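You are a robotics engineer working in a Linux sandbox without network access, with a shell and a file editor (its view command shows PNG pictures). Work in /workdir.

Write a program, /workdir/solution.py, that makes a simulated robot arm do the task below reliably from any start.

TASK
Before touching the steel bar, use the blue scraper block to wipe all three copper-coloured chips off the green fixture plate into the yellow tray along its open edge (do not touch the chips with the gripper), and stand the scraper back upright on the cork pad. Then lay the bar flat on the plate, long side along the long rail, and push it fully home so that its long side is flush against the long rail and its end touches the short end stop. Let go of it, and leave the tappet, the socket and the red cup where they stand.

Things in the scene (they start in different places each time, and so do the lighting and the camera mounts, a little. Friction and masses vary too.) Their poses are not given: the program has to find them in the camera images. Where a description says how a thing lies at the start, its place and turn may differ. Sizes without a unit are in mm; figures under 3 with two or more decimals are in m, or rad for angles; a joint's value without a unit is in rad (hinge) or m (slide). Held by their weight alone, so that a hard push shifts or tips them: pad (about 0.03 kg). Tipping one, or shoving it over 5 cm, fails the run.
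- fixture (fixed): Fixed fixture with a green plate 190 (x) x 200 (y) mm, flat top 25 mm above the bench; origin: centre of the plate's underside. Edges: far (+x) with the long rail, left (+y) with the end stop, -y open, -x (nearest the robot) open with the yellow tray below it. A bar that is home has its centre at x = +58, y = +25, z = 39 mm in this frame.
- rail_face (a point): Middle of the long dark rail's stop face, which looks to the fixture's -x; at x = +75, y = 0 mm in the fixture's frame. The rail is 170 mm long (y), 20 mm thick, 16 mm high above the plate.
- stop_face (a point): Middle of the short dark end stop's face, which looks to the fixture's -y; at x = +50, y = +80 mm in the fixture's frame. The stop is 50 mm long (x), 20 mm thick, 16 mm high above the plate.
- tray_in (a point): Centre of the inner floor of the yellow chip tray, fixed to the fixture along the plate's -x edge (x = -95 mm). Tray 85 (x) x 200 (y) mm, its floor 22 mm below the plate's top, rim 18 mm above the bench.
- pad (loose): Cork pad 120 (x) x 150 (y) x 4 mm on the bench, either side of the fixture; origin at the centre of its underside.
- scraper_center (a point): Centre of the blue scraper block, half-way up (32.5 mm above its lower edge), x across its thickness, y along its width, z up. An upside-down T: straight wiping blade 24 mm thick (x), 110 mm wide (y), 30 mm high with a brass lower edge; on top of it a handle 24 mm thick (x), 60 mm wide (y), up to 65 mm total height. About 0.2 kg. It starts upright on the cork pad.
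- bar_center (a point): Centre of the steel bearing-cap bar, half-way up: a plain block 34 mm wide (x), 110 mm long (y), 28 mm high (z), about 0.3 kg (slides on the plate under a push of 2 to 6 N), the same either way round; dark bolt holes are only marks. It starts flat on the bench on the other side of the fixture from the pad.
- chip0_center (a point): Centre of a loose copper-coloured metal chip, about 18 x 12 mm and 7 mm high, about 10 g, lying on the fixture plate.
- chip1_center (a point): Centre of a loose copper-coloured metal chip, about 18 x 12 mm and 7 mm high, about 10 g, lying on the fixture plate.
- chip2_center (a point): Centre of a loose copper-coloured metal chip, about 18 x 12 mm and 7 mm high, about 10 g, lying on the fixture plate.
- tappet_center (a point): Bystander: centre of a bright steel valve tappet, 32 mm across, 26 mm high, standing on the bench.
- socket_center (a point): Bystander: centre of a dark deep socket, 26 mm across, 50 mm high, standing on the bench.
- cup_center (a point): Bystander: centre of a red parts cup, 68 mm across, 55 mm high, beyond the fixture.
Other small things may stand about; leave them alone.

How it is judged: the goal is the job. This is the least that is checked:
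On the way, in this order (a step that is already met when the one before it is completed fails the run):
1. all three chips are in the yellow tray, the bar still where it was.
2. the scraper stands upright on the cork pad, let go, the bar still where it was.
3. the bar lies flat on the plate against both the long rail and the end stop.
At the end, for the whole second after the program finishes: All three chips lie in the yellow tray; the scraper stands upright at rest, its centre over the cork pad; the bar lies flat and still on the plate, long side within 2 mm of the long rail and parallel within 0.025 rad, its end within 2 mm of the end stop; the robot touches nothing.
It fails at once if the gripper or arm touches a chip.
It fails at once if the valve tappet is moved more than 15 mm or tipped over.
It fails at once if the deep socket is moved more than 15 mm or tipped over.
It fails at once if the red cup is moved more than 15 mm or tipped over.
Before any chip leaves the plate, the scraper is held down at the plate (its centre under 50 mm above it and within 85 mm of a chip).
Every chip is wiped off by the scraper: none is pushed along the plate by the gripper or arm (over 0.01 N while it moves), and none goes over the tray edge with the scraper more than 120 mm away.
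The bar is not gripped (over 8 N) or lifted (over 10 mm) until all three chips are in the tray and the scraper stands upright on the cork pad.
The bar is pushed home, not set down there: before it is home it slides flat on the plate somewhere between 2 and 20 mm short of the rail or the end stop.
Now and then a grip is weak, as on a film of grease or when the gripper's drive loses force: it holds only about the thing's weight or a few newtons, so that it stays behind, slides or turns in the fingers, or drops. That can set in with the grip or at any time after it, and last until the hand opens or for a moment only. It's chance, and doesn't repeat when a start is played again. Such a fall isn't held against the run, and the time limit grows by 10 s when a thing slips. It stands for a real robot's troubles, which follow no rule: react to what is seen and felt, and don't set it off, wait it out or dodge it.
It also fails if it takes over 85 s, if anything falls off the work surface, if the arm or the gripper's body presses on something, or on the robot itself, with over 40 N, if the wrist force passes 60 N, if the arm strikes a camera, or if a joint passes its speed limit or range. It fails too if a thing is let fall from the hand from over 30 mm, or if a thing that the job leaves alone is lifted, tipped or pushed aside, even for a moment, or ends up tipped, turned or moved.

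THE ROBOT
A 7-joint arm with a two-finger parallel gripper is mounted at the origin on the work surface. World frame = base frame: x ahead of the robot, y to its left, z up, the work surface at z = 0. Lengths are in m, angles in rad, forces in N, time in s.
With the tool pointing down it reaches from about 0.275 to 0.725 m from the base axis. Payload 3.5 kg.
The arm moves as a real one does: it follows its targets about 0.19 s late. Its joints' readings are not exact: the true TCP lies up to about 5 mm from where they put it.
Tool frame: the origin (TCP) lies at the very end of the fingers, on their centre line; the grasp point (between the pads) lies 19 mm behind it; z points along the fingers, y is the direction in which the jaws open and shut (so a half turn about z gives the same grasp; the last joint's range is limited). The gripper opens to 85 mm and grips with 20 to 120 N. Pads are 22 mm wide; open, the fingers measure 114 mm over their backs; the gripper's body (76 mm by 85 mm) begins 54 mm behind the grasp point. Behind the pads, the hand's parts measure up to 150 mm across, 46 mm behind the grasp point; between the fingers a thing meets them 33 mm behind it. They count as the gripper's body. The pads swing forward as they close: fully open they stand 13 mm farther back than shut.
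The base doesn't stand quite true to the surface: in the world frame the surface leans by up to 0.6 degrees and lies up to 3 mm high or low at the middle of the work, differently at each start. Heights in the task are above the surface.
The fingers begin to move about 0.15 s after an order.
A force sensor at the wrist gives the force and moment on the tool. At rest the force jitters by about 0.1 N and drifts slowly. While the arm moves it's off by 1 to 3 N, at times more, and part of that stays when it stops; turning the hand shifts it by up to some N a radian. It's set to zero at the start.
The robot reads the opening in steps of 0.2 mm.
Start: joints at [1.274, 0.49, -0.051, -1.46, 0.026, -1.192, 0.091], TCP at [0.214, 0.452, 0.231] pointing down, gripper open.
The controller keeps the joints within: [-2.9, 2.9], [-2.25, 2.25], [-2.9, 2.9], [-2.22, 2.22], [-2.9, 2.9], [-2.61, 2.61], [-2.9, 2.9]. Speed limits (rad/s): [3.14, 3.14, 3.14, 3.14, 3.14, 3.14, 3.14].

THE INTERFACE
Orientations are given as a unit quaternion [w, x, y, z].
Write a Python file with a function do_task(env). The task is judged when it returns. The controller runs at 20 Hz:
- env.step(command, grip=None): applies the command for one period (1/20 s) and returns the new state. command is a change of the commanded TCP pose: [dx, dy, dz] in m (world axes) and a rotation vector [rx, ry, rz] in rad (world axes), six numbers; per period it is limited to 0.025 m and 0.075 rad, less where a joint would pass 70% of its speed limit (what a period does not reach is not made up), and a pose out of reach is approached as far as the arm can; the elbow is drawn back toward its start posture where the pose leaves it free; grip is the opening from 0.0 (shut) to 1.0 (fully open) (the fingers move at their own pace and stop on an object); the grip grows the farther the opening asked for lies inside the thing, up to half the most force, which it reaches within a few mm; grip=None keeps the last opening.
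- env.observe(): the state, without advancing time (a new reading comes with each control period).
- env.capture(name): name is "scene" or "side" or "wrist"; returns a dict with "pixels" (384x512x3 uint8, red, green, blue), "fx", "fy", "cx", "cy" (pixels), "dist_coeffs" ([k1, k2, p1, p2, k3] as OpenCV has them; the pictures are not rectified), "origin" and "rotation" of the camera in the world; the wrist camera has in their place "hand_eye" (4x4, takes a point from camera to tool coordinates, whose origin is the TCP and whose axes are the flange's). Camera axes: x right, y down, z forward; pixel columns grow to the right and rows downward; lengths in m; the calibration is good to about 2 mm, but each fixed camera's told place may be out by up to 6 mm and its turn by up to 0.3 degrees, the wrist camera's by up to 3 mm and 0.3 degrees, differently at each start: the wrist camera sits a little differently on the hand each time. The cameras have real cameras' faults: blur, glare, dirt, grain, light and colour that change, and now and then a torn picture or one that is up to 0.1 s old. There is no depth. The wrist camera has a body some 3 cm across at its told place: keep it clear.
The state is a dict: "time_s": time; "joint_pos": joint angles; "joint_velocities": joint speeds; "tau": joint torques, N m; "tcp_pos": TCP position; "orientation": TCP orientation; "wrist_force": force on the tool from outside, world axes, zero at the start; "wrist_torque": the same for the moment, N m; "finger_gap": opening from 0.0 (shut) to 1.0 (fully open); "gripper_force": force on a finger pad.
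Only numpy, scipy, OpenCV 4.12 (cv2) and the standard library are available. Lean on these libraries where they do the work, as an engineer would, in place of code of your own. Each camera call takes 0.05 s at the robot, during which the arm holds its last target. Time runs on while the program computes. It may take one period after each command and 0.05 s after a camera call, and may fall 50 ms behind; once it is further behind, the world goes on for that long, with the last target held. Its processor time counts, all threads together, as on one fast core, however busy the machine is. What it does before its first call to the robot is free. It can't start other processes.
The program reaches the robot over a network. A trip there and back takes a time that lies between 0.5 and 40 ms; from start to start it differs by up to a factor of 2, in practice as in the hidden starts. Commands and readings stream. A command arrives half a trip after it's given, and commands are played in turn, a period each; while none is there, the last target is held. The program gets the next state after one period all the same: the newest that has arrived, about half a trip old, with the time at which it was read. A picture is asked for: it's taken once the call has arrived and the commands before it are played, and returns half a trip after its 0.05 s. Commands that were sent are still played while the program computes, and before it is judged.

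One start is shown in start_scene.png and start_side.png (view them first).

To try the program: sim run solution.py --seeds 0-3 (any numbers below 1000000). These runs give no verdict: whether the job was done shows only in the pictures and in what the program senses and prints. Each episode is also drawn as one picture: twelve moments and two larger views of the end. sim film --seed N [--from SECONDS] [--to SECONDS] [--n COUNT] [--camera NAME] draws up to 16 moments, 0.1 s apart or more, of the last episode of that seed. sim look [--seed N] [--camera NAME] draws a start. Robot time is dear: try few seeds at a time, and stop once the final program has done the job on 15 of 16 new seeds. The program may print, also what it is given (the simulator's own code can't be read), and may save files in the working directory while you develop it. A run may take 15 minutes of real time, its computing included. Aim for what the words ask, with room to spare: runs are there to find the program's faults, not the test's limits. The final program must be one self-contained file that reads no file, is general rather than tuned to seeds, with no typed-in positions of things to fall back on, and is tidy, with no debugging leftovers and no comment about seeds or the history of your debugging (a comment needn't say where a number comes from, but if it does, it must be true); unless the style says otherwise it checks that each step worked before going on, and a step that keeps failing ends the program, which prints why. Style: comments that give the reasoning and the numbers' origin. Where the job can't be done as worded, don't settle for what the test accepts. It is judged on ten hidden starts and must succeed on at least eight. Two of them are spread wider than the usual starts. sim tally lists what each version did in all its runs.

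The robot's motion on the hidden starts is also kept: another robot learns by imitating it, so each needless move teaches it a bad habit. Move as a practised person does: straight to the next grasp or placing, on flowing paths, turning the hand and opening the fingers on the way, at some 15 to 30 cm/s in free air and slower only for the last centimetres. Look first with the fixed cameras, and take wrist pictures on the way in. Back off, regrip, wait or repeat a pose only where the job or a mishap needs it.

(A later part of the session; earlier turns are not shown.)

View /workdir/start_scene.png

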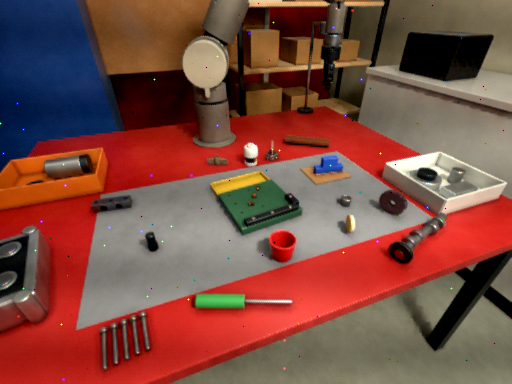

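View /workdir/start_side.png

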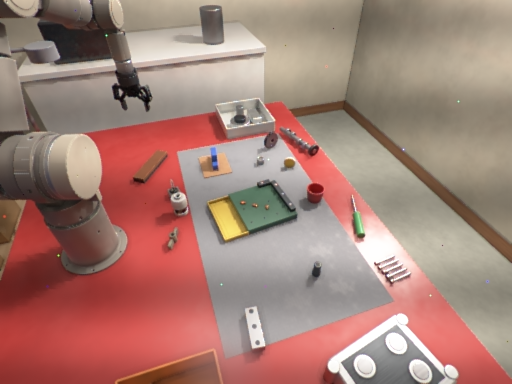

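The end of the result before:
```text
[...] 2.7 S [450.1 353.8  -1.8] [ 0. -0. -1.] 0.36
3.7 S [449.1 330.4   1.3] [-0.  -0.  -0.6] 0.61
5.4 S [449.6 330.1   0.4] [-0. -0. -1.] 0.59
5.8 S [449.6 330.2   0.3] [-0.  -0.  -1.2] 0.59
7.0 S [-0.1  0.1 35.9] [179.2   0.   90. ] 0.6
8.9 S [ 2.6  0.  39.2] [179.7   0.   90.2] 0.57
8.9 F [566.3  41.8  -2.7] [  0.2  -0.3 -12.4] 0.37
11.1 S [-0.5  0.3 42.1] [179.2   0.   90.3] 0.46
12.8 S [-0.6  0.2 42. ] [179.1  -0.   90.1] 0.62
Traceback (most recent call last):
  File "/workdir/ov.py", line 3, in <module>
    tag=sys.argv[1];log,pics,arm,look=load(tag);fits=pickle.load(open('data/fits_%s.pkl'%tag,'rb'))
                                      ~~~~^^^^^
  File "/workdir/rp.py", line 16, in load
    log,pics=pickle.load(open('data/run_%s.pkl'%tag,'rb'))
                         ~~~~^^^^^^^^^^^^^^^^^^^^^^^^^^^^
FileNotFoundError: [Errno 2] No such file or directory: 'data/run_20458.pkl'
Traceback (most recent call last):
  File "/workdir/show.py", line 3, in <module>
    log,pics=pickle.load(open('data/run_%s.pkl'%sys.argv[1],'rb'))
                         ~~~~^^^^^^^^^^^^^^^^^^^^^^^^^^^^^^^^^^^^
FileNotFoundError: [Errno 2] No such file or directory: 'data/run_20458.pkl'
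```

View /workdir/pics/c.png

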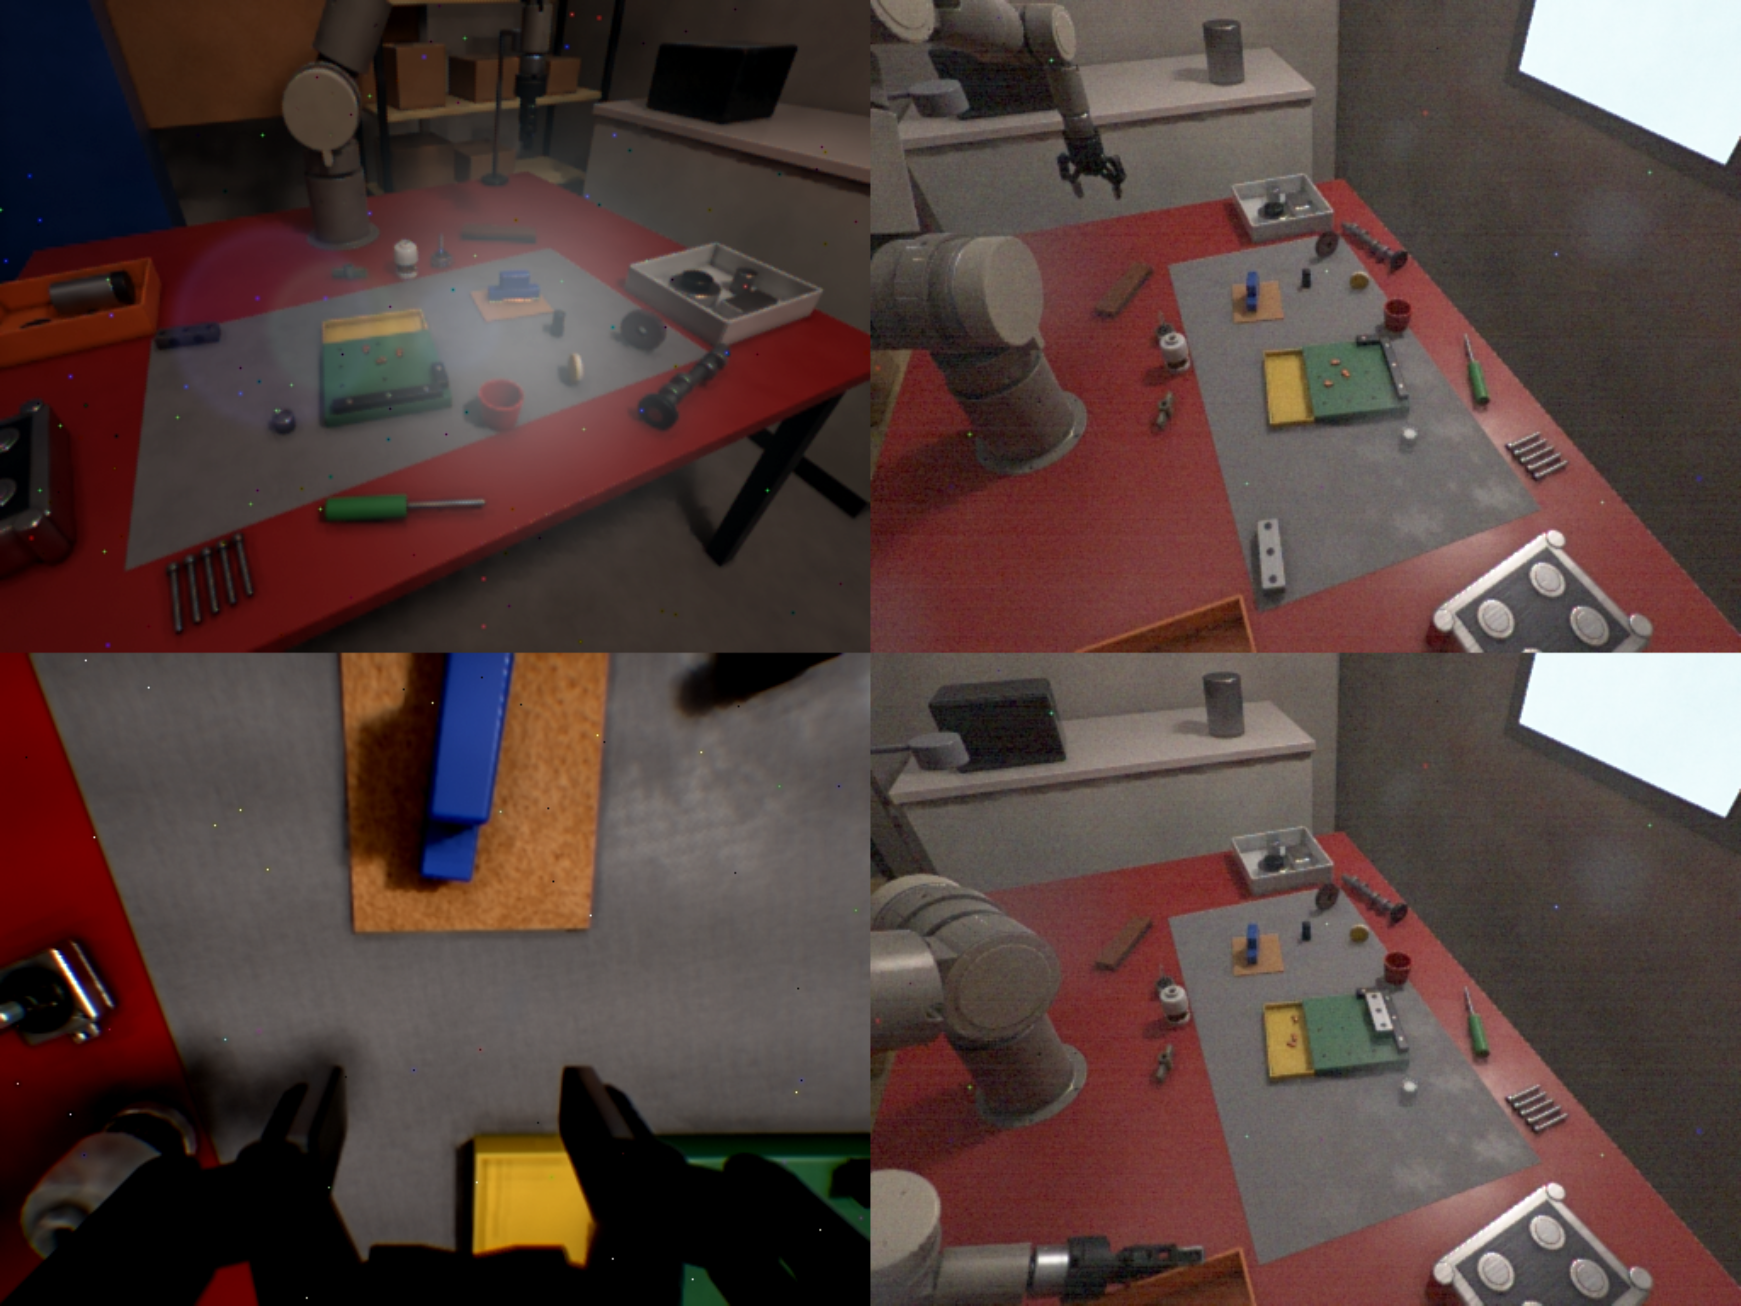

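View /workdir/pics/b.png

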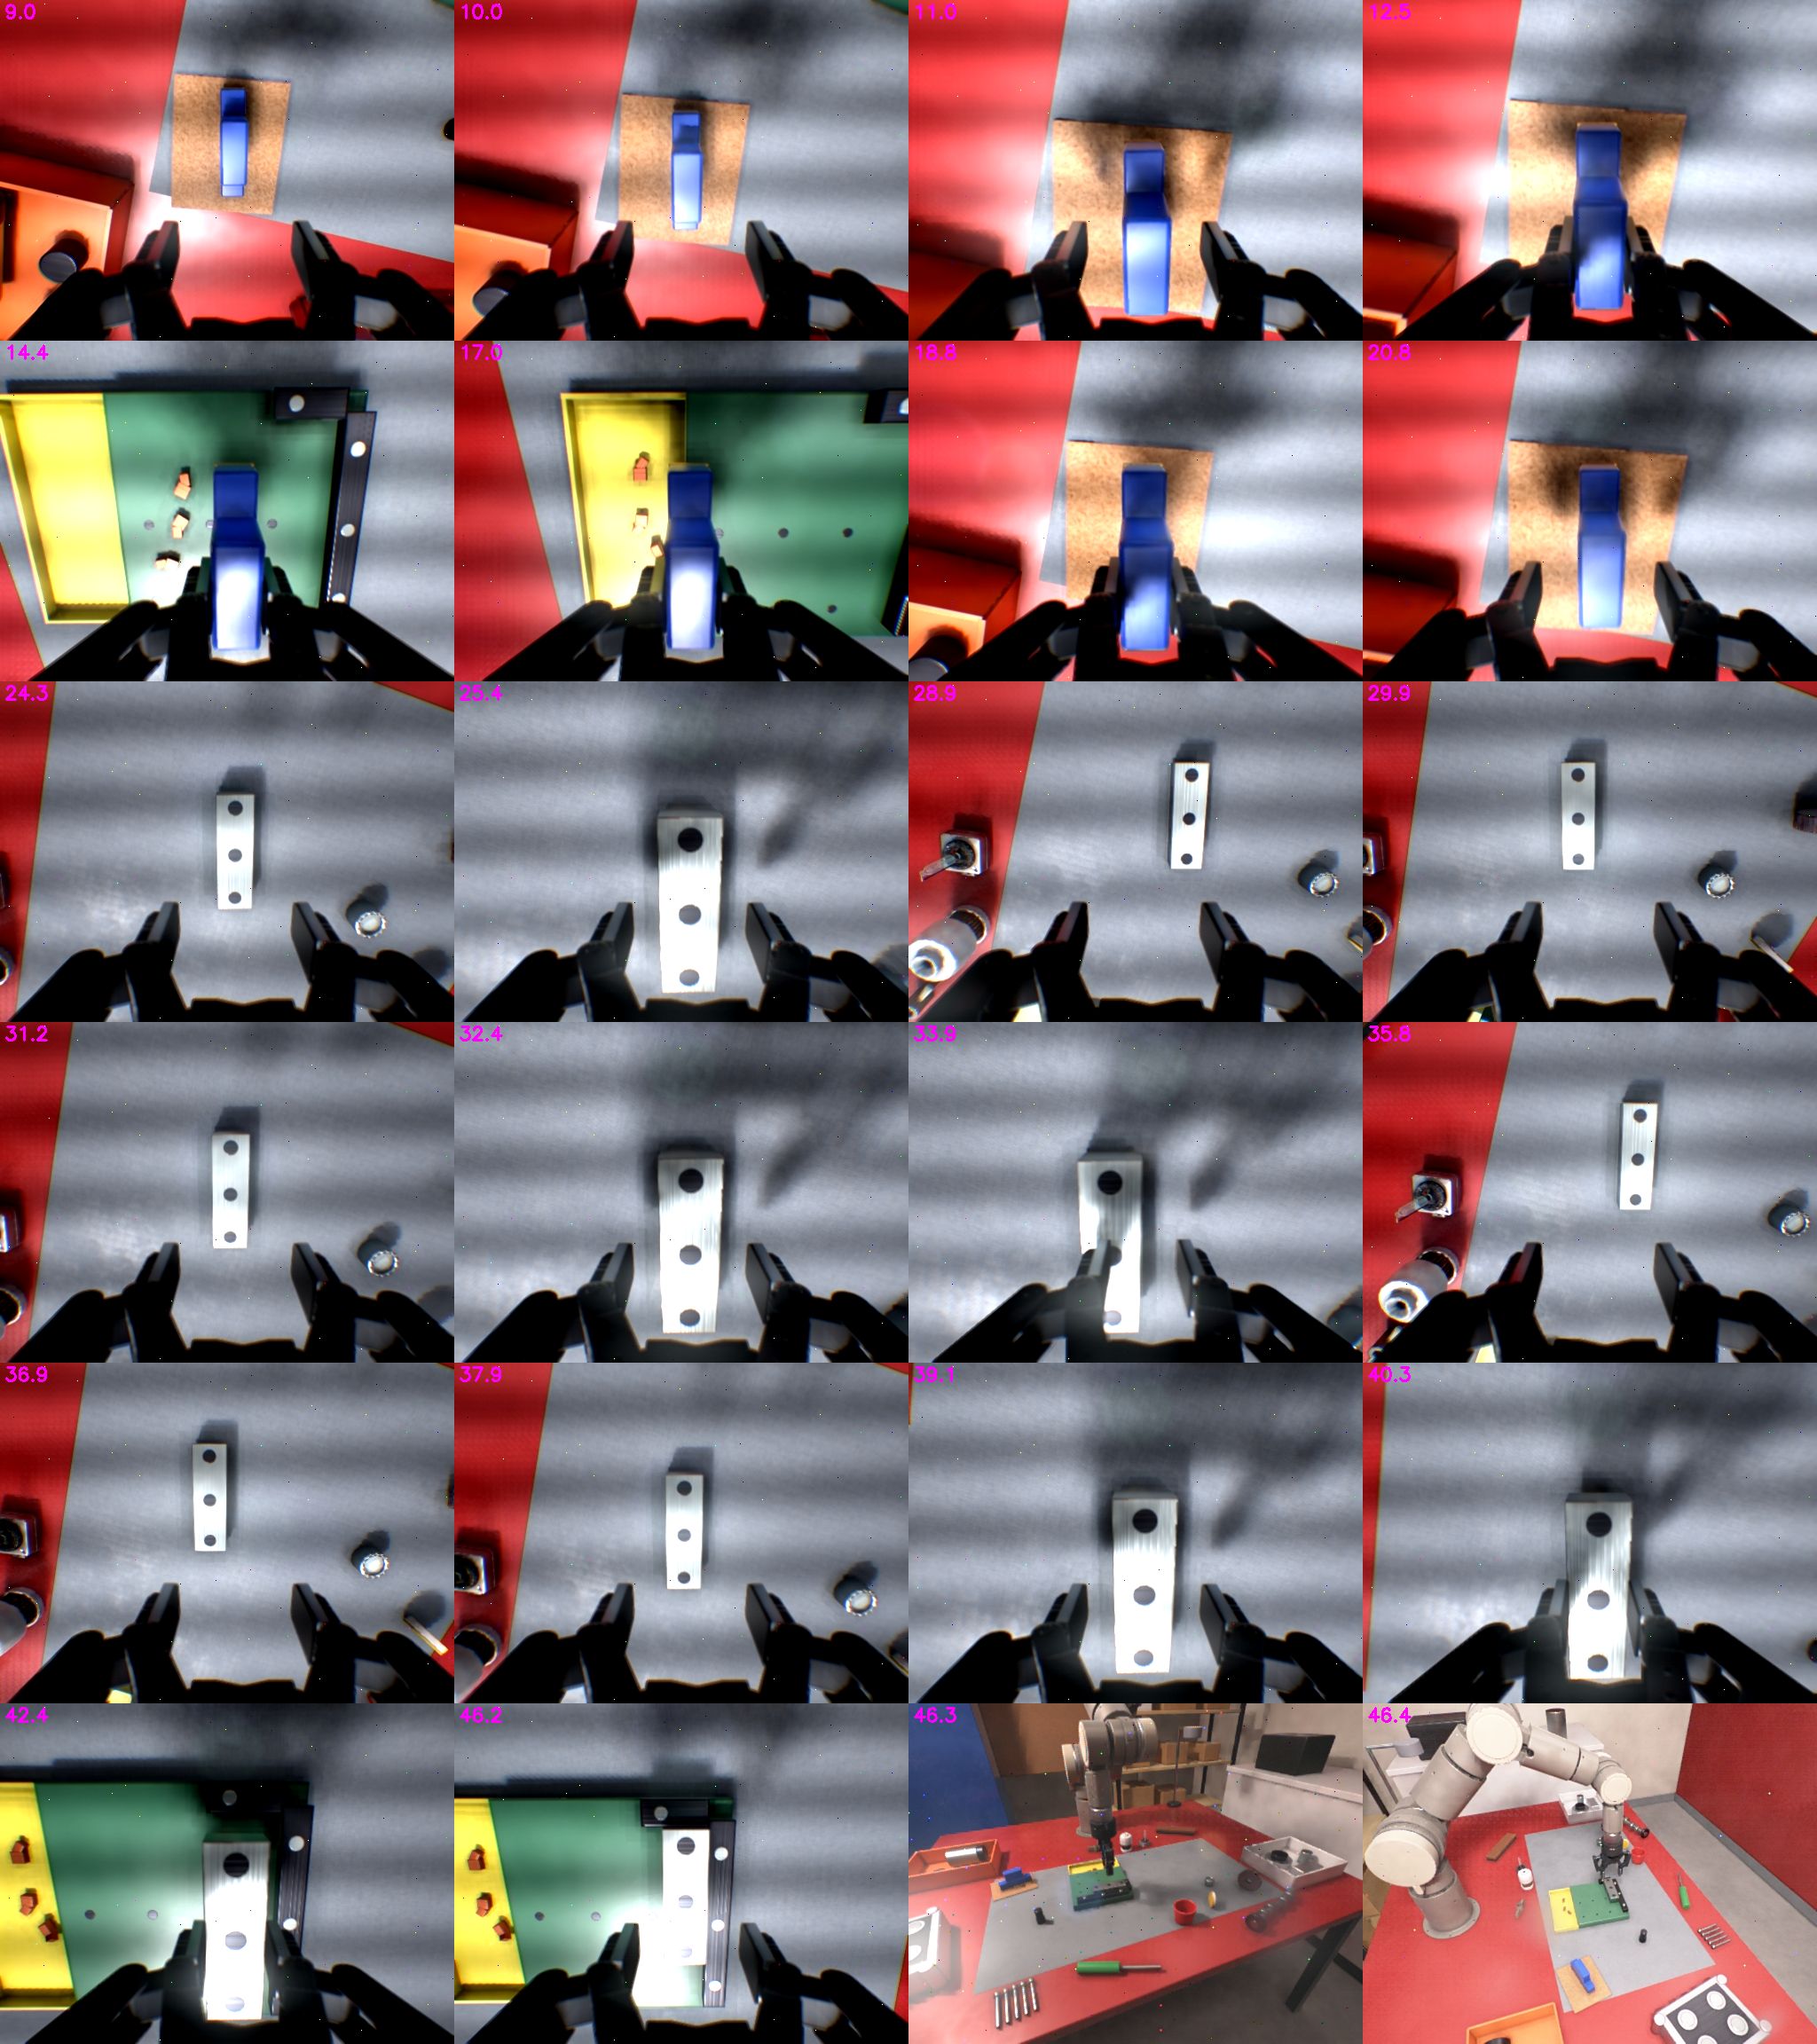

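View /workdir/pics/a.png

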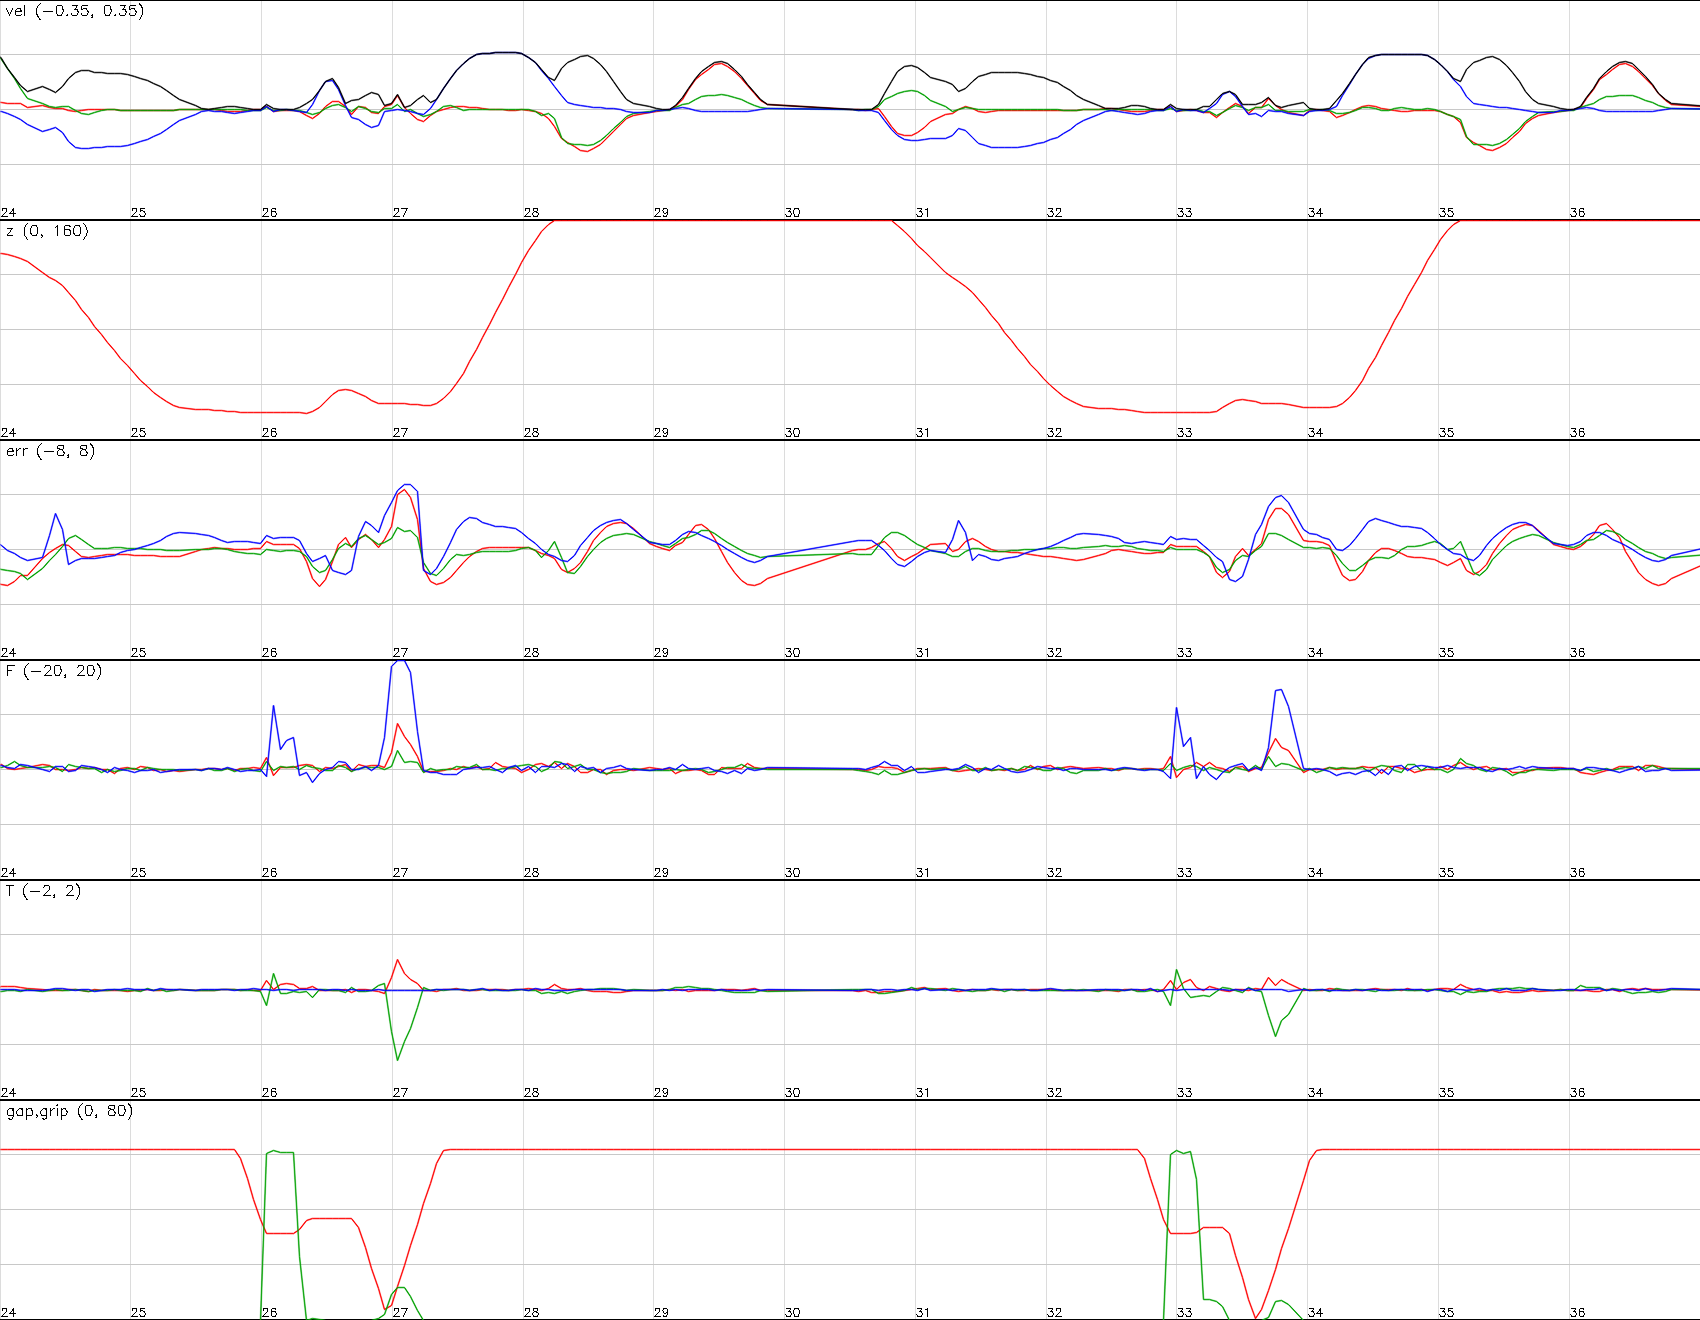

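```bash
cd /workdir && cat -n solution.py | sed -n 1,520p
```

```bash
cd /workdir && cat -n solution.py | sed -n '521,$p' | head -c 29000; ls; ls faults data
```

```text
     1	"""Wipe the chips into the tray with the scraper, stand it back on its pad, then push the bar home.
     2	
     3	The fixed cameras find everything to about a centimetre. The wrist camera refines that to a millimetre
     4	or two on the way in, by fitting the parts' known edges, which survive glare and overexposure better
     5	than their colours do. The wrist force sensor decides every contact. Lengths are in metres unless a
     6	name or comment says mm; poses are 4x4 matrices.
     7	"""
     8	import copy
     9	import functools
    10	import itertools
    11	
    12	import cv2
    13	import numpy as np
    14	from scipy.spatial.transform import Rotation
    15	
    16	cv2.setNumThreads(1)  # processor time counts over all threads, so more of them gain nothing
    17	MM = 1e-3
    18	UP = np.array([0.0, 0.0, 1.0])
    19	
    20	
    21	# ------------------------------------------------------------------ poses
    22	
    23	def make_pose(position=(0, 0, 0), rotvec=(0, 0, 0)):
    24	    pose = np.eye(4)
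    25	    pose[:3, :3] = cv2.Rodrigues(np.array(rotvec, float))[0]
    26	    pose[:3, 3] = position
    27	    return pose
    28	
    29	
    30	def flat_pose(x, y, z, yaw=0.0):
    31	    return make_pose((x, y, z), (0, 0, yaw))
    32	
    33	
    34	def quat_pose(position, wxyz):
    35	    return make_pose(position, Rotation.from_quat(np.roll(wxyz, -1)).as_rotvec())
    36	
    37	
    38	def hand_down(position, yaw):
    39	    return flat_pose(*position, yaw) @ make_pose(rotvec=(np.pi, 0, 0))
    40	
    41	
    42	def at_height(pose, z):
    43	    return make_pose((0, 0, z - pose[2, 3])) @ pose
    44	
    45	
    46	def apply(pose, points):
    47	    return np.asarray(points, float) @ pose[:3, :3].T + pose[:3, 3]
    48	
    49	
    50	def inv(pose):
    51	    return np.linalg.inv(pose)
    52	
    53	
    54	def yaw_of(pose):
    55	    return np.arctan2(pose[1, 0], pose[0, 0])
    56	
    57	
    58	def bearing(pose):
    59	    """Direction in which a pose lies from the robot's base."""
    60	    return np.arctan2(pose[1, 3], pose[0, 3])
    61	
    62	
    63	def wrap(angle):
    64	    return (angle + np.pi) % (2 * np.pi) - np.pi
    65	
    66	
    67	def nudge(pose, delta):
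    68	    """Shift by delta[:3] and turn by delta[3:] about the pose's own origin, in world axes, as env.step does."""
    69	    moved = make_pose(pose[:3, 3] + delta[:3], delta[3:])
    70	    moved[:3, :3] = moved[:3, :3] @ pose[:3, :3]
    71	    return moved
    72	
    73	
    74	def pose_change(start, end):
    75	    """The delta with which nudge takes start to end."""
    76	    return np.r_[end[:3, 3] - start[:3, 3], Rotation.from_matrix(end[:3, :3] @ start[:3, :3].T).as_rotvec()]
    77	
    78	
    79	def mean_pose(poses, weights):
    80	    deltas = [pose_change(poses[0], pose) for pose in poses]
    81	    return nudge(poses[0], np.average(deltas, axis=0, weights=np.add(weights, 1e-6)))
    82	
    83	
    84	def levelled(pose):
    85	    """A pose within 4 degrees of level made level: the bench leans 0.6 at most, and the rest is noise."""
    86	    return flat_pose(*pose[:3, 3], yaw_of(pose)) if pose[2, 2] > np.cos(np.radians(4)) else pose
    87	
    88	
    89	HALF_TURN = flat_pose(0, 0, 0, np.pi)  # leaves the scraper, the bar and a grasp as they were
    90	
    91	
    92	# ------------------------------------------------------------------ the parts
    93	
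    94	def box_mm(x, y, z):
    95	    """A box as its lower and upper corner, from three ranges in mm."""
    96	    return np.sort(np.array([x, y, z], float).T, axis=0) * MM
    97	
    98	
    99	def corners(box):
   100	    return np.array(list(itertools.product(*box.T)))
   101	
   102	
   103	class Shape:
   104	    """A rigid thing, sampled into edge points.
   105	
   106	    It is made of boxes, round marks (centre, axis, radius; mm) and bare lines (two ends; mm).
   107	    `bevel` and `rounding` say how the boxes' edges are broken; a `blue` thing is fitted by its colour alone.
   108	    """
   109	
   110	    def __init__(self, boxes=(), marks=(), lines=(), spacing=5 * MM, bevel=0.0, rounding=0.0, blue=False):
   111	        self.boxes, self.bevel, self.rounding, self.blue = np.reshape(boxes, (-1, 2, 3)), bevel, rounding, blue
   112	        rows = []
   113	        axes = np.eye(3)
   114	        for box, along in itertools.product(self.boxes, range(3)):
   115	            a, b = (along + 1) % 3, (along + 2) % 3
   116	            length = box[1, along] - box[0, along]
   117	            count = int(round(length / spacing))
   118	            for i, j, k in itertools.product((0, 1), (0, 1), range(count)):
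   119	                point = np.empty(3)
   120	                point[[a, b, along]] = box[i, a], box[j, b], box[0, along] + (k + 0.5) * length / count
   121	                face_a, face_b = axes[a] * (2 * i - 1), axes[b] * (2 * j - 1)
   122	                # Of the three other quarters round an edge, none is filled at a ridge and two are in a
   123	                # crease; otherwise a neighbouring box carries the face straight on and nothing shows.
   124	                filled = sum(self.contains(point + 0.2 * MM * side)
   125	                             for side in (face_a - face_b, face_b - face_a, face_a + face_b))
   126	                if filled in (0, 2):
   127	                    rows.append((point, axes[along], (face_a + face_b) * (filled == 0)))
   128	        for (centre, axis, radius), angle in itertools.product(marks, np.arange(20) * np.pi / 10):
   129	            out = axes[(axis + 1) % 3] * np.cos(angle) + axes[(axis + 2) % 3] * np.sin(angle)
   130	            rows.append(((centre + radius * out) * MM, np.cross(axes[axis], out), np.zeros(3)))
   131	        for (start, end), share in itertools.product(np.array(lines) * MM, np.linspace(0.04, 0.96, 18)):
   132	            rows.append((start + share * (end - start), (end - start) / np.linalg.norm(end - start), np.zeros(3)))
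   133	        self.points, self.tangents, self.outward = (np.array(column) for column in zip(*rows))
   134	
   135	    def contains(self, point):
   136	        return bool(np.any(np.all((point > self.boxes[:, 0]) & (point < self.boxes[:, 1]), axis=1)))
   137	
   138	    def lowest(self, pose):
   139	        return min(apply(pose, corners(box))[:, 2].min() for box in self.boxes)
   140	
   141	    def seen_from(self, eye):
   142	        """The edge points visible from an eye given in the shape's own frame, and their directions."""
   143	        rays = eye - self.points
   144	        inner = self.boxes + np.array([[0.05], [-0.05]]) * MM
   145	        hits = (inner[None] - self.points[:, None, None]) / np.where(rays == 0, 1e-12, rays)[:, None, None]
   146	        enter, leave = hits.min(axis=2).max(axis=2), hits.max(axis=2).min(axis=2)
   147	        keep = ~np.any((enter < leave) & (leave > 0), axis=1)  # slab test: no box is in the way
   148	        points, tangents = self.points - (self.bevel + self.rounding) * self.outward, self.tangents
   149	        if self.rounding:
   150	            # A rounded edge shows only in outline, where the line of sight grazes it.
   151	            # Its tangents are turned so that the thing lies on the same side of them all.
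   152	            keep &= (rays * self.outward).min(1) < 0
   153	            tangents = tangents * np.where((np.cross(rays, tangents) * self.outward).sum(1) < 0, -1, 1)[:, None]
   154	            grazing = np.cross(rays, tangents)
   155	            points += self.rounding * grazing / np.linalg.norm(grazing, axis=1, keepdims=True)
   156	        return points[keep], tangents[keep]
   157	
   158	
   159	# Boxes are the task's dimensions. The marks and the tray's 4 mm walls were measured in wrist pictures;
   160	# bevels and rounding are those with which the fitted heights agree with the heights found by touch.
   161	PLATE_TOP, PLATE_EDGE = 25 * MM, -95 * MM
   162	FIXTURE = Shape(
   163	    [box_mm((-95, 95), (-100, 100), (0, 25)),  # plate
   164	     box_mm((75, 95), (-85, 85), (25, 41)),  # rail
   165	     box_mm((25, 75), (80, 100), (25, 41)),  # end stop
   166	     box_mm((-184, -180), (-104, 104), (0, 18)),  # tray walls
   167	     box_mm((-180, -95), (100, 104), (0, 18)),
   168	     box_mm((-180, -95), (-104, -100), (0, 18))],
   169	    [((x, y, 25), 2, 4) for x in (-70, -20, 30) for y in (-70, 0)]  # holes in the plate
   170	    + [((x, y, 42), 2, 5) for x, y in ((85, -60), (85, 0), (85, 60), (40, 90))],  # bolt heads
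   171	    spacing=8 * MM, bevel=0.3 * MM)
   172	# Origin at the middle of the lower edge; only the blue part, above the brass strip, is fitted.
   173	SCRAPER = Shape([box_mm((-12, 12), (-55, 55), (3, 30)), box_mm((-12, 12), (-30, 30), (30, 65))],
   174	                spacing=3 * MM, bevel=0.15 * MM, rounding=4 * MM, blue=True)
   175	SCRAPER_AFAR = Shape(SCRAPER.boxes)  # in the fixed cameras it is a few pixels thick and its inner edges are needed too
   176	BAR_TOP_MARKS = [(0, -43), (0, 0), (0, 43)]
   177	BAR_SIDE_MARKS = [[(x, -22), (x, 22)] for x in (-17, 17)]
   178	BAR = Shape([box_mm((-17, 17), (-55, 55), (-14, 14))],
   179	            [((*xy, 14), 2, 6.5) for xy in BAR_TOP_MARKS] + [((*xy, 0), 0, 10) for xy in sum(BAR_SIDE_MARKS, [])],
   180	            bevel=0.45 * MM)
   181	BAR_HOME = flat_pose(0.058, 0.025, 0.039)  # in the fixture's frame
   182	# The outline of the fully open finger pads in the tool frame, as it shows in wrist pictures.
   183	PADS = Shape(lines=[line for side in (-1, 1) for line in itertools.pairwise(
   184	    (x, side * y, z) for x, y, z in ((11, 50, -50), (11, 50, -15), (11, 42.5, -15), (-11, 42.5, -15), (-11, 42.5, -48)))])
   185	
   186	
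   187	# ------------------------------------------------------------------ pictures
   188	
   189	@functools.cache
   190	def undistortion(fx, fy, cx, cy, coefficients, size):
   191	    matrix = np.array([[fx, 0, cx], [0, fy, cy], [0, 0, 1]])
   192	    return matrix, cv2.initUndistortRectifyMap(matrix, np.array(coefficients), None, matrix, size, cv2.CV_32FC1)
   193	
   194	
   195	class View:
   196	    """One undistorted picture, the pose of the camera that took it, and a mask of its usable pixels."""
   197	
   198	    def __init__(self, shot, pose):
   199	        raw = shot["pixels"]
   200	        self.pose = pose
   201	        self.matrix, maps = undistortion(shot["fx"], shot["fy"], shot["cx"], shot["cy"],
   202	                                         tuple(shot["dist_coeffs"]), raw.shape[1::-1])
   203	        # Hot pixels are replaced by the local median; the rest keeps its sharpness.
   204	        median = cv2.medianBlur(raw, 3)
   205	        clean = np.where(cv2.absdiff(raw, median) > 70, median, raw).astype(np.float32)
   206	        self.image = cv2.remap(clean, *maps, cv2.INTER_LINEAR, borderMode=cv2.BORDER_REPLICATE)
   207	        self.free = np.zeros(raw.shape[:2], np.uint8)
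   208	        self.free[4:-4, 4:-4] = 1
   209	
   210	    @functools.cached_property
   211	    def blueness(self):
   212	        """Blue against the other colours: it hardly changes where a shadow crosses the scraper."""
   213	        red, green, blue = cv2.split(self.image)
   214	        rest = np.maximum(red, (red + green) / 2)
   215	        return 600 * np.maximum(blue - rest, 0) / (blue + rest + 60)
   216	
   217	    def project(self, points):
   218	        local = apply(inv(self.pose), points)
   219	        return (local @ self.matrix.T)[..., :2] / np.maximum(local[..., 2:], 0.01)
   220	
   221	    def on_level(self, pixel, height):
   222	        """The point at this height that a pixel looks at."""
   223	        ray = self.pose[:3, :3] @ np.linalg.solve(self.matrix, [*pixel, 1])
   224	        return self.pose[:3, 3] + ray * (height - self.pose[2, 3]) / ray[2]
   225	
   226	    def covered(self, boxes, pose):
   227	        """Mask of the usable pixels that these boxes cover."""
   228	        mask = np.zeros_like(self.free)
   229	        for box in boxes:
   230	            outline = cv2.convexHull(np.round(self.project(apply(pose, corners(box))) * 16).astype(np.int32))
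   231	            cv2.fillConvexPoly(mask, outline, 1, shift=4)
   232	        return mask & self.free
   233	
   234	    def without(self, boxes, pose, margin=0.0):
   235	        """This view, less what the boxes hide."""
   236	        view = copy.copy(self)
   237	        view.free = self.free - self.covered(np.array(boxes) + [[-margin], [margin]], pose)
   238	        return view
   239	
   240	    def sees(self, pixels):
   241	        u, v = np.round(pixels).astype(int).T
   242	        return self.free[v.clip(0, self.free.shape[0] - 1), u.clip(0, self.free.shape[1] - 1)] > 0
   243	
   244	    def plan(self, pose, size, step):
   245	        """The picture laid out on a pose's xy plane about its origin (rows x, columns y), and where it is usable."""
   246	        cells = tuple(int(round(length / step)) + 1 for length in size[::-1])
   247	        grid = np.array([[0, step, -size[0] / 2], [step, 0, -size[1] / 2], [0, 0, 0], [0, 0, 1]])
   248	        warp = self.matrix @ (inv(self.pose) @ pose @ grid)[:3]
   249	        image = cv2.warpPerspective(self.image, warp, cells, flags=cv2.INTER_LINEAR | cv2.WARP_INVERSE_MAP,
   250	                                    borderMode=cv2.BORDER_REPLICATE)
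   251	        free = cv2.warpPerspective(self.free, warp, cells, flags=cv2.INTER_NEAREST | cv2.WARP_INVERSE_MAP)
   252	        return image, free > 0
   253	
   254	
   255	# ------------------------------------------------------------------ fitting a shape's edges
   256	
   257	class Edges:
   258	    """A shape's visible edge points in one view, with the picture's contrast along a line across each."""
   259	    SUB = 0.5  # pixels between the samples of such a line
   260	
   261	    def __init__(self, shape, pose, view, reach):
   262	        points, tangents = shape.seen_from(apply(inv(pose), view.pose[:3, 3]))
   263	        points = apply(pose, points)
   264	        pixels = view.project(points)
   265	        along = view.project(points + MM * tangents @ pose[:3, :3].T) - pixels
   266	        scale = np.linalg.norm(along, axis=1)
   267	        keep = view.sees(pixels)
   268	        keep &= scale > 0.25 * scale[keep].max(initial=0)  # an edge seen end-on has no clear direction
   269	        points, pixels, along = points[keep], pixels[keep], along[keep] / scale[keep, None]
   270	        self.count = len(points)
   271	        if not self.count:
   272	            return
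   273	        across = along[:, ::-1] * (1, -1)
   274	        # Pixels by which each edge moves across itself per unit of shift and of turn.
   275	        shift = np.stack([((view.project(points + MM * axis) - pixels) * across).sum(1) / MM for axis in np.eye(3)], 1)
   276	        self.jacobian = np.hstack([shift, np.cross(points - pose[:3, 3], shift)])
   277	        half = int(np.ceil((reach * scale[keep].max() / MM + 2) / self.SUB))
< truncated lines 278-290 >
...st + 30)
   291	
   292	    def score(self, deltas, tolerance):
   293	        """Summed edge strength for each change of pose, forgiving misses of about `tolerance` half pixels."""
   294	        table = cv2.GaussianBlur(cv2.dilate(self.strength, np.ones((1, 2 * tolerance - 1), np.uint8)),
   295	                                 (4 * tolerance + 1, 1), tolerance / 1.5)
   296	        columns = np.rint((self.jacobian @ deltas.T) / self.SUB).astype(np.int32) + len(self.offsets) // 2
   297	        return np.take_along_axis(table, columns.clip(0, len(self.offsets) - 1), axis=1).sum(0)
   298	
   299	    def peaks(self, delta, width):
   300	        """Offset and weight of the best edge within about `width` pixels of where `delta` puts each point."""
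   301	        c = self.contrast
   302	        peak = (c[:, 1:-1] >= c[:, :-2]) & (c[:, 1:-1] > c[:, 2:])
   303	        miss = self.offsets[1:-1] - (self.jacobian @ delta)[:, None]
   304	        merit = peak * self.strength[:, 1:-1] ** 2 * np.exp(-0.5 * (miss / width) ** 2)
   305	        rows, best = np.arange(self.count), merit.argmax(1)
   306	        left, mid, right = c[rows, best], c[rows, best + 1], c[rows, best + 2]
   307	        vertex = (0.5 * (right - left) / np.maximum(2 * mid - left - right, 1e-3)).clip(-0.5, 0.5)
   308	        return self.offsets[best + 1] + vertex * self.SUB, merit[rows, best]
   309	
   310	
   311	def edges_in(shape, pose, views, reach):
   312	    """Edges for each view that shows enough of the shape to say anything."""
   313	    return [edges for edges in (Edges(shape, pose, view, reach) for view in views) if edges.count >= 15]
   314	
   315	
   316	def search(shape, pose, views, reach):
   317	    """The best pose within `reach` (three shifts, three turns), so that refine starts at the right edges.
   318	
   319	    A beam search: a grid of 4 pixels over the whole range, then finer grids round the best few.
   320	    """
   321	    radius = np.linalg.norm(shape.points, axis=1).max()
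   322	    found = edges_in(shape, pose, views, np.linalg.norm(reach[:3]) + 0.7 * radius * np.linalg.norm(reach[3:]))
   323	    if not found:
   324	        return pose
   325	    pixel = 1 / np.sqrt(np.mean(found[0].jacobian ** 2, axis=0) + 1e-9)  # change per pixel of edge movement
   326	    counts = np.round(np.array(reach) / (4 * pixel)).astype(int)
   327	    deltas = np.array(list(itertools.product(*(range(-n, n + 1) for n in counts)))) * 4 * pixel
   328	    deltas = deltas.clip(np.negative(reach), reach)
   329	    around = np.array(list(itertools.product(*((-1, 0, 1) if r else (0,) for r in reach)))) * pixel
   330	    for step, keep in ((2, 16), (1, 6)):
   331	        best = deltas[np.argsort(-sum(edges.score(deltas, 2 * step) for edges in found))[:keep]]
   332	        deltas = (best[:, None] + step * around).reshape(-1, 6).clip(np.negative(reach), reach)
   333	    return nudge(pose, deltas[sum(edges.score(deltas, 1) for edges in found).argmax()])
   334	
   335	
   336	def refine(shape, pose, views, slack, widths=(2.5, 1.2)):
   337	    """Reweighted least squares on the edges; `slack` is the spread of the first guess in its six freedoms.
   338	
   339	    Returns the pose and its support: the mean weight of the edge points, 0 where the picture has no such edges.
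   340	    """
   341	    total, support = np.zeros(6), 0.0
   342	    stiffness = np.diag(1 / np.square(slack))
   343	    for width in widths:
   344	        found = edges_in(shape, pose, views, 2.5 * width * MM)
   345	        if not found:
   346	            return pose, 0.0
   347	        jacobian, delta = np.vstack([edges.jacobian for edges in found]), np.zeros(6)
   348	        for _ in range(4):
   349	            offset, weight = np.hstack([edges.peaks(delta, width) for edges in found])
   350	            weighted = jacobian.T * weight
   351	            delta = np.linalg.solve(weighted @ jacobian + stiffness, weighted @ offset - stiffness @ total)
   352	        pose, total, support = nudge(pose, delta), total + delta, weight.mean()
   353	    return pose, support
   354	
   355	
   356	def fit(shape, guess, views, shift, rise, turn, tilt=1e-4):
   357	    """Pose and support of a shape known to within `shift` sideways, `rise` in height, `turn` in yaw and `tilt`."""
   358	    pose = search(shape, guess, views, [shift, shift, rise, 0, 0, turn])
   359	    pose, support = refine(shape, pose, views, [shift, shift, max(rise, 0.1 * MM), tilt, tilt, turn])
   360	    # Height shows only in apparent size, so a fit to the wrong edges gives itself away by a wild height.
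   361	    return pose, support * (abs(pose[2, 3] - guess[2, 3]) < rise + 8 * MM)
   362	
   363	
   364	def fit_each(shape, guess, views, shift, turn):
   365	    """A shape on the bench as each fixed camera sees it (they disagree), their mean, and the best support."""
   366	    poses, supports = zip(*(fit(shape, guess, [view], shift, 0, turn) for view in views))
   367	    return poses, mean_pose(poses, np.square(supports)), max(supports)
   368	
   369	
   370	# ------------------------------------------------------------------ finding things without a guess
   371	
   372	class Plan:
   373	    """A patch of the bench in which flat patterns (given in mm) are scored at every place and yaw."""
   374	    STEP = 2.5 * MM
   375	    MARGIN = 100  # cells; more than the largest pattern's radius
   376	
   377	    def __init__(self, centre, size, degrees):
   378	        self.centre, self.size, self.yaws = np.array(centre), np.array(size), np.radians(degrees)
   379	        self.shape = tuple(int(round(length / self.STEP)) + 1 for length in size)
   380	        self.cells = self.centre - self.size / 2 + self.STEP * np.stack(np.indices(self.shape), -1)
   381	
   382	    def picture(self, view, height):
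   383	        return view.plan(flat_pose(*self.centre, height), self.size, self.STEP)
   384	
   385	    def gather(self, layer, points, yaw):
   386	        """The layer's value at each of a pattern's points, for every place of the pattern."""
   387	        layer = cv2.copyMakeBorder(layer.astype(np.float32), *[self.MARGIN] * 4, cv2.BORDER_CONSTANT)
   388	        offsets = np.asarray(points) * MM @ flat_pose(0, 0, 0, yaw)[:2, :2].T
   389	        return [layer[i:i + self.shape[0], j:j + self.shape[1]]
   390	                for i, j in self.MARGIN + np.round(offsets / self.STEP).astype(int)]
   391	
   392	    def outline(self, view, height, xs, ys):
   393	        """Score, 0 to 1, for a grid of straight edges at these x and y."""
   394	        image, free = self.picture(view, height)
   395	        image = cv2.GaussianBlur(image, None, 0.8)
   396	        gx, gy = cv2.Sobel(image, -1, 0, 1, scale=0.25), cv2.Sobel(image, -1, 1, 0, scale=0.25)
   397	        xx, xy, yy = (cv2.transform(p, np.ones((1, 3))) * free for p in (gx * gx, gx * gy, gy * gy))
   398	
   399	        def spread(ends):
   400	            return np.linspace(ends[0], ends[-1], max((ends[-1] - ends[0]) // 14, 3) + 2)[1:-1]
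   401	
   402	        sides = list(itertools.product(xs, spread(ys))), list(itertools.product(spread(xs), ys))
   403	        scores = []
   404	        for yaw in self.yaws:
   405	            c, s = float(np.cos(yaw)), float(np.sin(yaw))
   406	            energy = c * c * xx + 2 * c * s * xy + s * s * yy
   407	            across = np.sqrt(np.abs(energy)), np.sqrt(np.abs(xx + yy - energy))
   408	            # An edge counts only by as much as it runs the right way, so clutter and grain score little.
   409	            values = [value for a, b, points in zip(across, across[::-1], sides)
   410	                      for value in self.gather(np.maximum(a - b, 0) / (a + 20), points, yaw)]
   411	            scores.append(sum(values) / len(values))
   412	        return np.array(scores)
   413	
   414	    def spots(self, view, height, radius, patterns):
   415	        """Score, 0 to 1, for a dark round spot at every point of one of the patterns."""
   416	        image, free = self.picture(view, height)
   417	        sigma = 0.7 * radius * MM / self.STEP  # the blur at which a disc curves most
   418	        shade = cv2.GaussianBlur(np.log(cv2.cvtColor(image, cv2.COLOR_RGB2GRAY) + 25), None, sigma)
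   419	        xx, xy, yy = (cv2.Sobel(shade, -1, i, 2 - i, scale=sigma ** 2 / 4) for i in range(3))
   420	        # The smaller curvature is positive only in a spot, not along a line or an edge.
   421	        spot = np.maximum((xx + yy) / 2 - np.hypot((xx - yy) / 2, xy), 0) * free
   422	        spot = cv2.dilate(spot / (spot + 0.02), np.ones((3, 3), np.uint8))
   423	        return np.array([np.max([np.min(self.gather(spot, points, yaw), axis=0) for points in patterns], axis=0)
   424	                         for yaw in self.yaws])
   425	
   426	    def tint(self, view, height, high, low, xs, ys):
   427	        """Score, 0 to 1, for a rectangle in which the `high` colour channels all exceed the `low` ones."""
   428	        image, free = self.picture(view, height)
   429	        high, low = image[..., high].min(-1), image[..., low].max(-1)
   430	        layer = cv2.blur((4 * (high - low) / (high + low + 40)).clip(0, 1) * free, (7, 7))
   431	        points = list(itertools.product(*(np.linspace(a, b, 9)[1::2] for a, b in (xs, ys))))
   432	        return np.array([sum(self.gather(layer, points, yaw)) / len(points) for yaw in self.yaws])
   433	
   434	    def best(self, scores, height, count=1, allowed=True):
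   435	        """The best few poses, at least 4 cm apart, on which the views' scores agree."""
   436	        # Each score is widened by a centimetre, as that is how far the fixed cameras can disagree.
   437	        total = sum(0.8 * np.array([cv2.dilate(layer, np.ones((4, 4), np.uint8)) for layer in score]) + 0.2 * score
   438	                    for score in scores)
   439	        best, poses = total.max(0) * allowed, []
   440	        for _ in range(count):
   441	            i, j = np.unravel_index(best.argmax(), self.shape)
   442	            poses.append(flat_pose(*self.cells[i, j], height, self.yaws[total[:, i, j].argmax()]))
   443	            cv2.circle(best, (int(j), int(i)), 16, 0, -1)
   444	        return poses
   445	
   446	
   447	RED, GREEN, BLUE = 0, 1, 2
   448	
   449	
   450	def find_fixture(views):
   451	    """The outline of plate and tray, green beside yellow, anywhere ahead of the robot within its reach."""
   452	    plan = Plan((0.55, 0), (0.5, 0.7), np.arange(-48, 49, 4))
   453	    scores = [plan.outline(view, 23 * MM, (-182, -95, 95), (-100, 100))
   454	              + 0.5 * plan.tint(view, PLATE_TOP, [GREEN], [RED, BLUE], (-95, 75), (-100, 100))
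   455	              + 0.3 * plan.tint(view, 10 * MM, [RED, GREEN], [BLUE], (-180, -95), (-100, 100)) for view in views]
   456	    return fit_each(FIXTURE, plan.best(scores, 0)[0], views, 10 * MM, 0.05)
   457	
   458	
   459	def find_bars(views, plan, ground, count, allowed=True):
   460	    """Likely poses of the bar lying at height `ground`. It is often grey on grey, so its marks count heavily."""
   461	    top, middle = ground + 28 * MM, ground + 14 * MM
   462	    scores = [plan.outline(view, top, (-17, 17), (-55, 55))
   463	              + 0.5 * plan.spots(view, top, 6.5, [BAR_TOP_MARKS])
   464	              + 0.4 * plan.spots(view, middle, 10, BAR_SIDE_MARKS)
   465	              - 0.25 * plan.tint(view, top, [RED], [BLUE], (-17, 17), (-55, 55))  # steel is not brown or red
   466	              for view in views]
   467	    return plan.best(scores, middle, count, allowed)
   468	
   469	
   470	def blue_blob(view):
   471	    """Mask of the bluest thing on the part of the bench that the arm can reach."""
   472	    centimetres = np.array([[0, 0.01, 0.2], [0.01, 0, -0.6], [0, 0, 0.03], [0, 0, 1]])  # x 0.2 to 0.8, y -0.6 to 0.6
   473	    warp = view.matrix @ (inv(view.pose) @ centimetres)[:3]
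   474	    bench = (cv2.warpPerspective(np.ones((61, 121), np.uint8), warp, view.free.shape[::-1]) & view.free) > 0
   475	    blue = cv2.GaussianBlur(view.blueness, None, 0.8) * bench
   476	    smooth = cv2.blur(blue, (7, 7))
   477	    peak = np.unravel_index(smooth.argmax(), smooth.shape)
   478	    floor = np.percentile(blue[bench], 80)  # the light itself may be bluish
   479	    labels = cv2.connectedComponents((blue > floor + 0.35 * (smooth[peak] - floor)).astype(np.uint8))[1]
   480	    return ((labels == labels[peak]) & (labels > 0)).astype(np.uint8)
   481	
   482	
   483	def centroid(mask):
   484	    moments = cv2.moments(mask)
   485	    return np.array([moments["m10"], moments["m01"]]) / max(moments["m00"], 1)
   486	
   487	
   488	def find_scrapers(views, attitudes, count):
   489	    """The few attitudes (poses with a height) whose silhouette best covers the blue blob, each moved onto it."""
   490	    blobs = [blue_blob(view) for view in views]
   491	    centres = [centroid(blob) for blob in blobs]
   492	    ranked = []
   493	    for attitude in attitudes:
   494	        middle = apply(attitude, (0, 0, 28 * MM))
   495	        poses, overlaps = [], []
   496	        for view, blob, centre in zip(views, blobs, centres):
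   497	            seen = view.on_level(centre, middle[2])
   498	            pose = make_pose(seen - middle) @ attitude
   499	            pose = make_pose(seen - view.on_level(centroid(view.covered(SCRAPER.boxes, pose)), middle[2])) @ pose
   500	            mask = view.covered(SCRAPER.boxes, pose)
   501	            poses.append(pose)
   502	            overlaps.append(np.count_nonzero(mask & blob) / max(np.count_nonzero(mask | blob), 1))
   503	        ranked.append((sum(overlaps), mean_pose(poses, np.array(overlaps) ** 4)))
   504	    return [pose for _, pose in sorted(ranked, key=lambda pair: -pair[0])[:count]]
   505	
   506	
   507	def locate(shape, guess, view, shift, rise, turn):
   508	    """As fit, for the scraper or the bar, whose short ends and round marks guide a fit over a few mm only."""
   509	    if shift > 10 * MM and shape is SCRAPER:
   510	        # Its long sides settle the yaw and the place across; the place along it is then tried in steps.
   511	        rough = at_height(fit(shape, guess, [view], shift, 0, turn)[0], guess[2, 3])
   512	        along = (inv(rough) @ guess)[1, 3] + shift * np.linspace(-0.75, 0.75, 4)
   513	        return max((fit(shape, rough @ flat_pose(0, y, 0), [view], 6 * MM, rise, 0.05) for y in along),
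   514	                   key=lambda result: result[1])
   515	    if shift > 10 * MM and guess[2, 2] > 0.99:
   516	        plan = Plan(guess[:2, 3], (0.14 + 2 * shift,) * 2, np.degrees(yaw_of(guess) + turn * np.linspace(-1, 1, 5)))
   517	        close = np.abs(plan.cells - guess[:2, 3]).max(-1) <= shift
   518	        guess, shift, turn = find_bars([view], plan, guess[2, 3] - 14 * MM, 1, close)[0], 6 * MM, turn / 2
   519	    return fit(shape, guess, [view], shift, rise, turn)
   520
```

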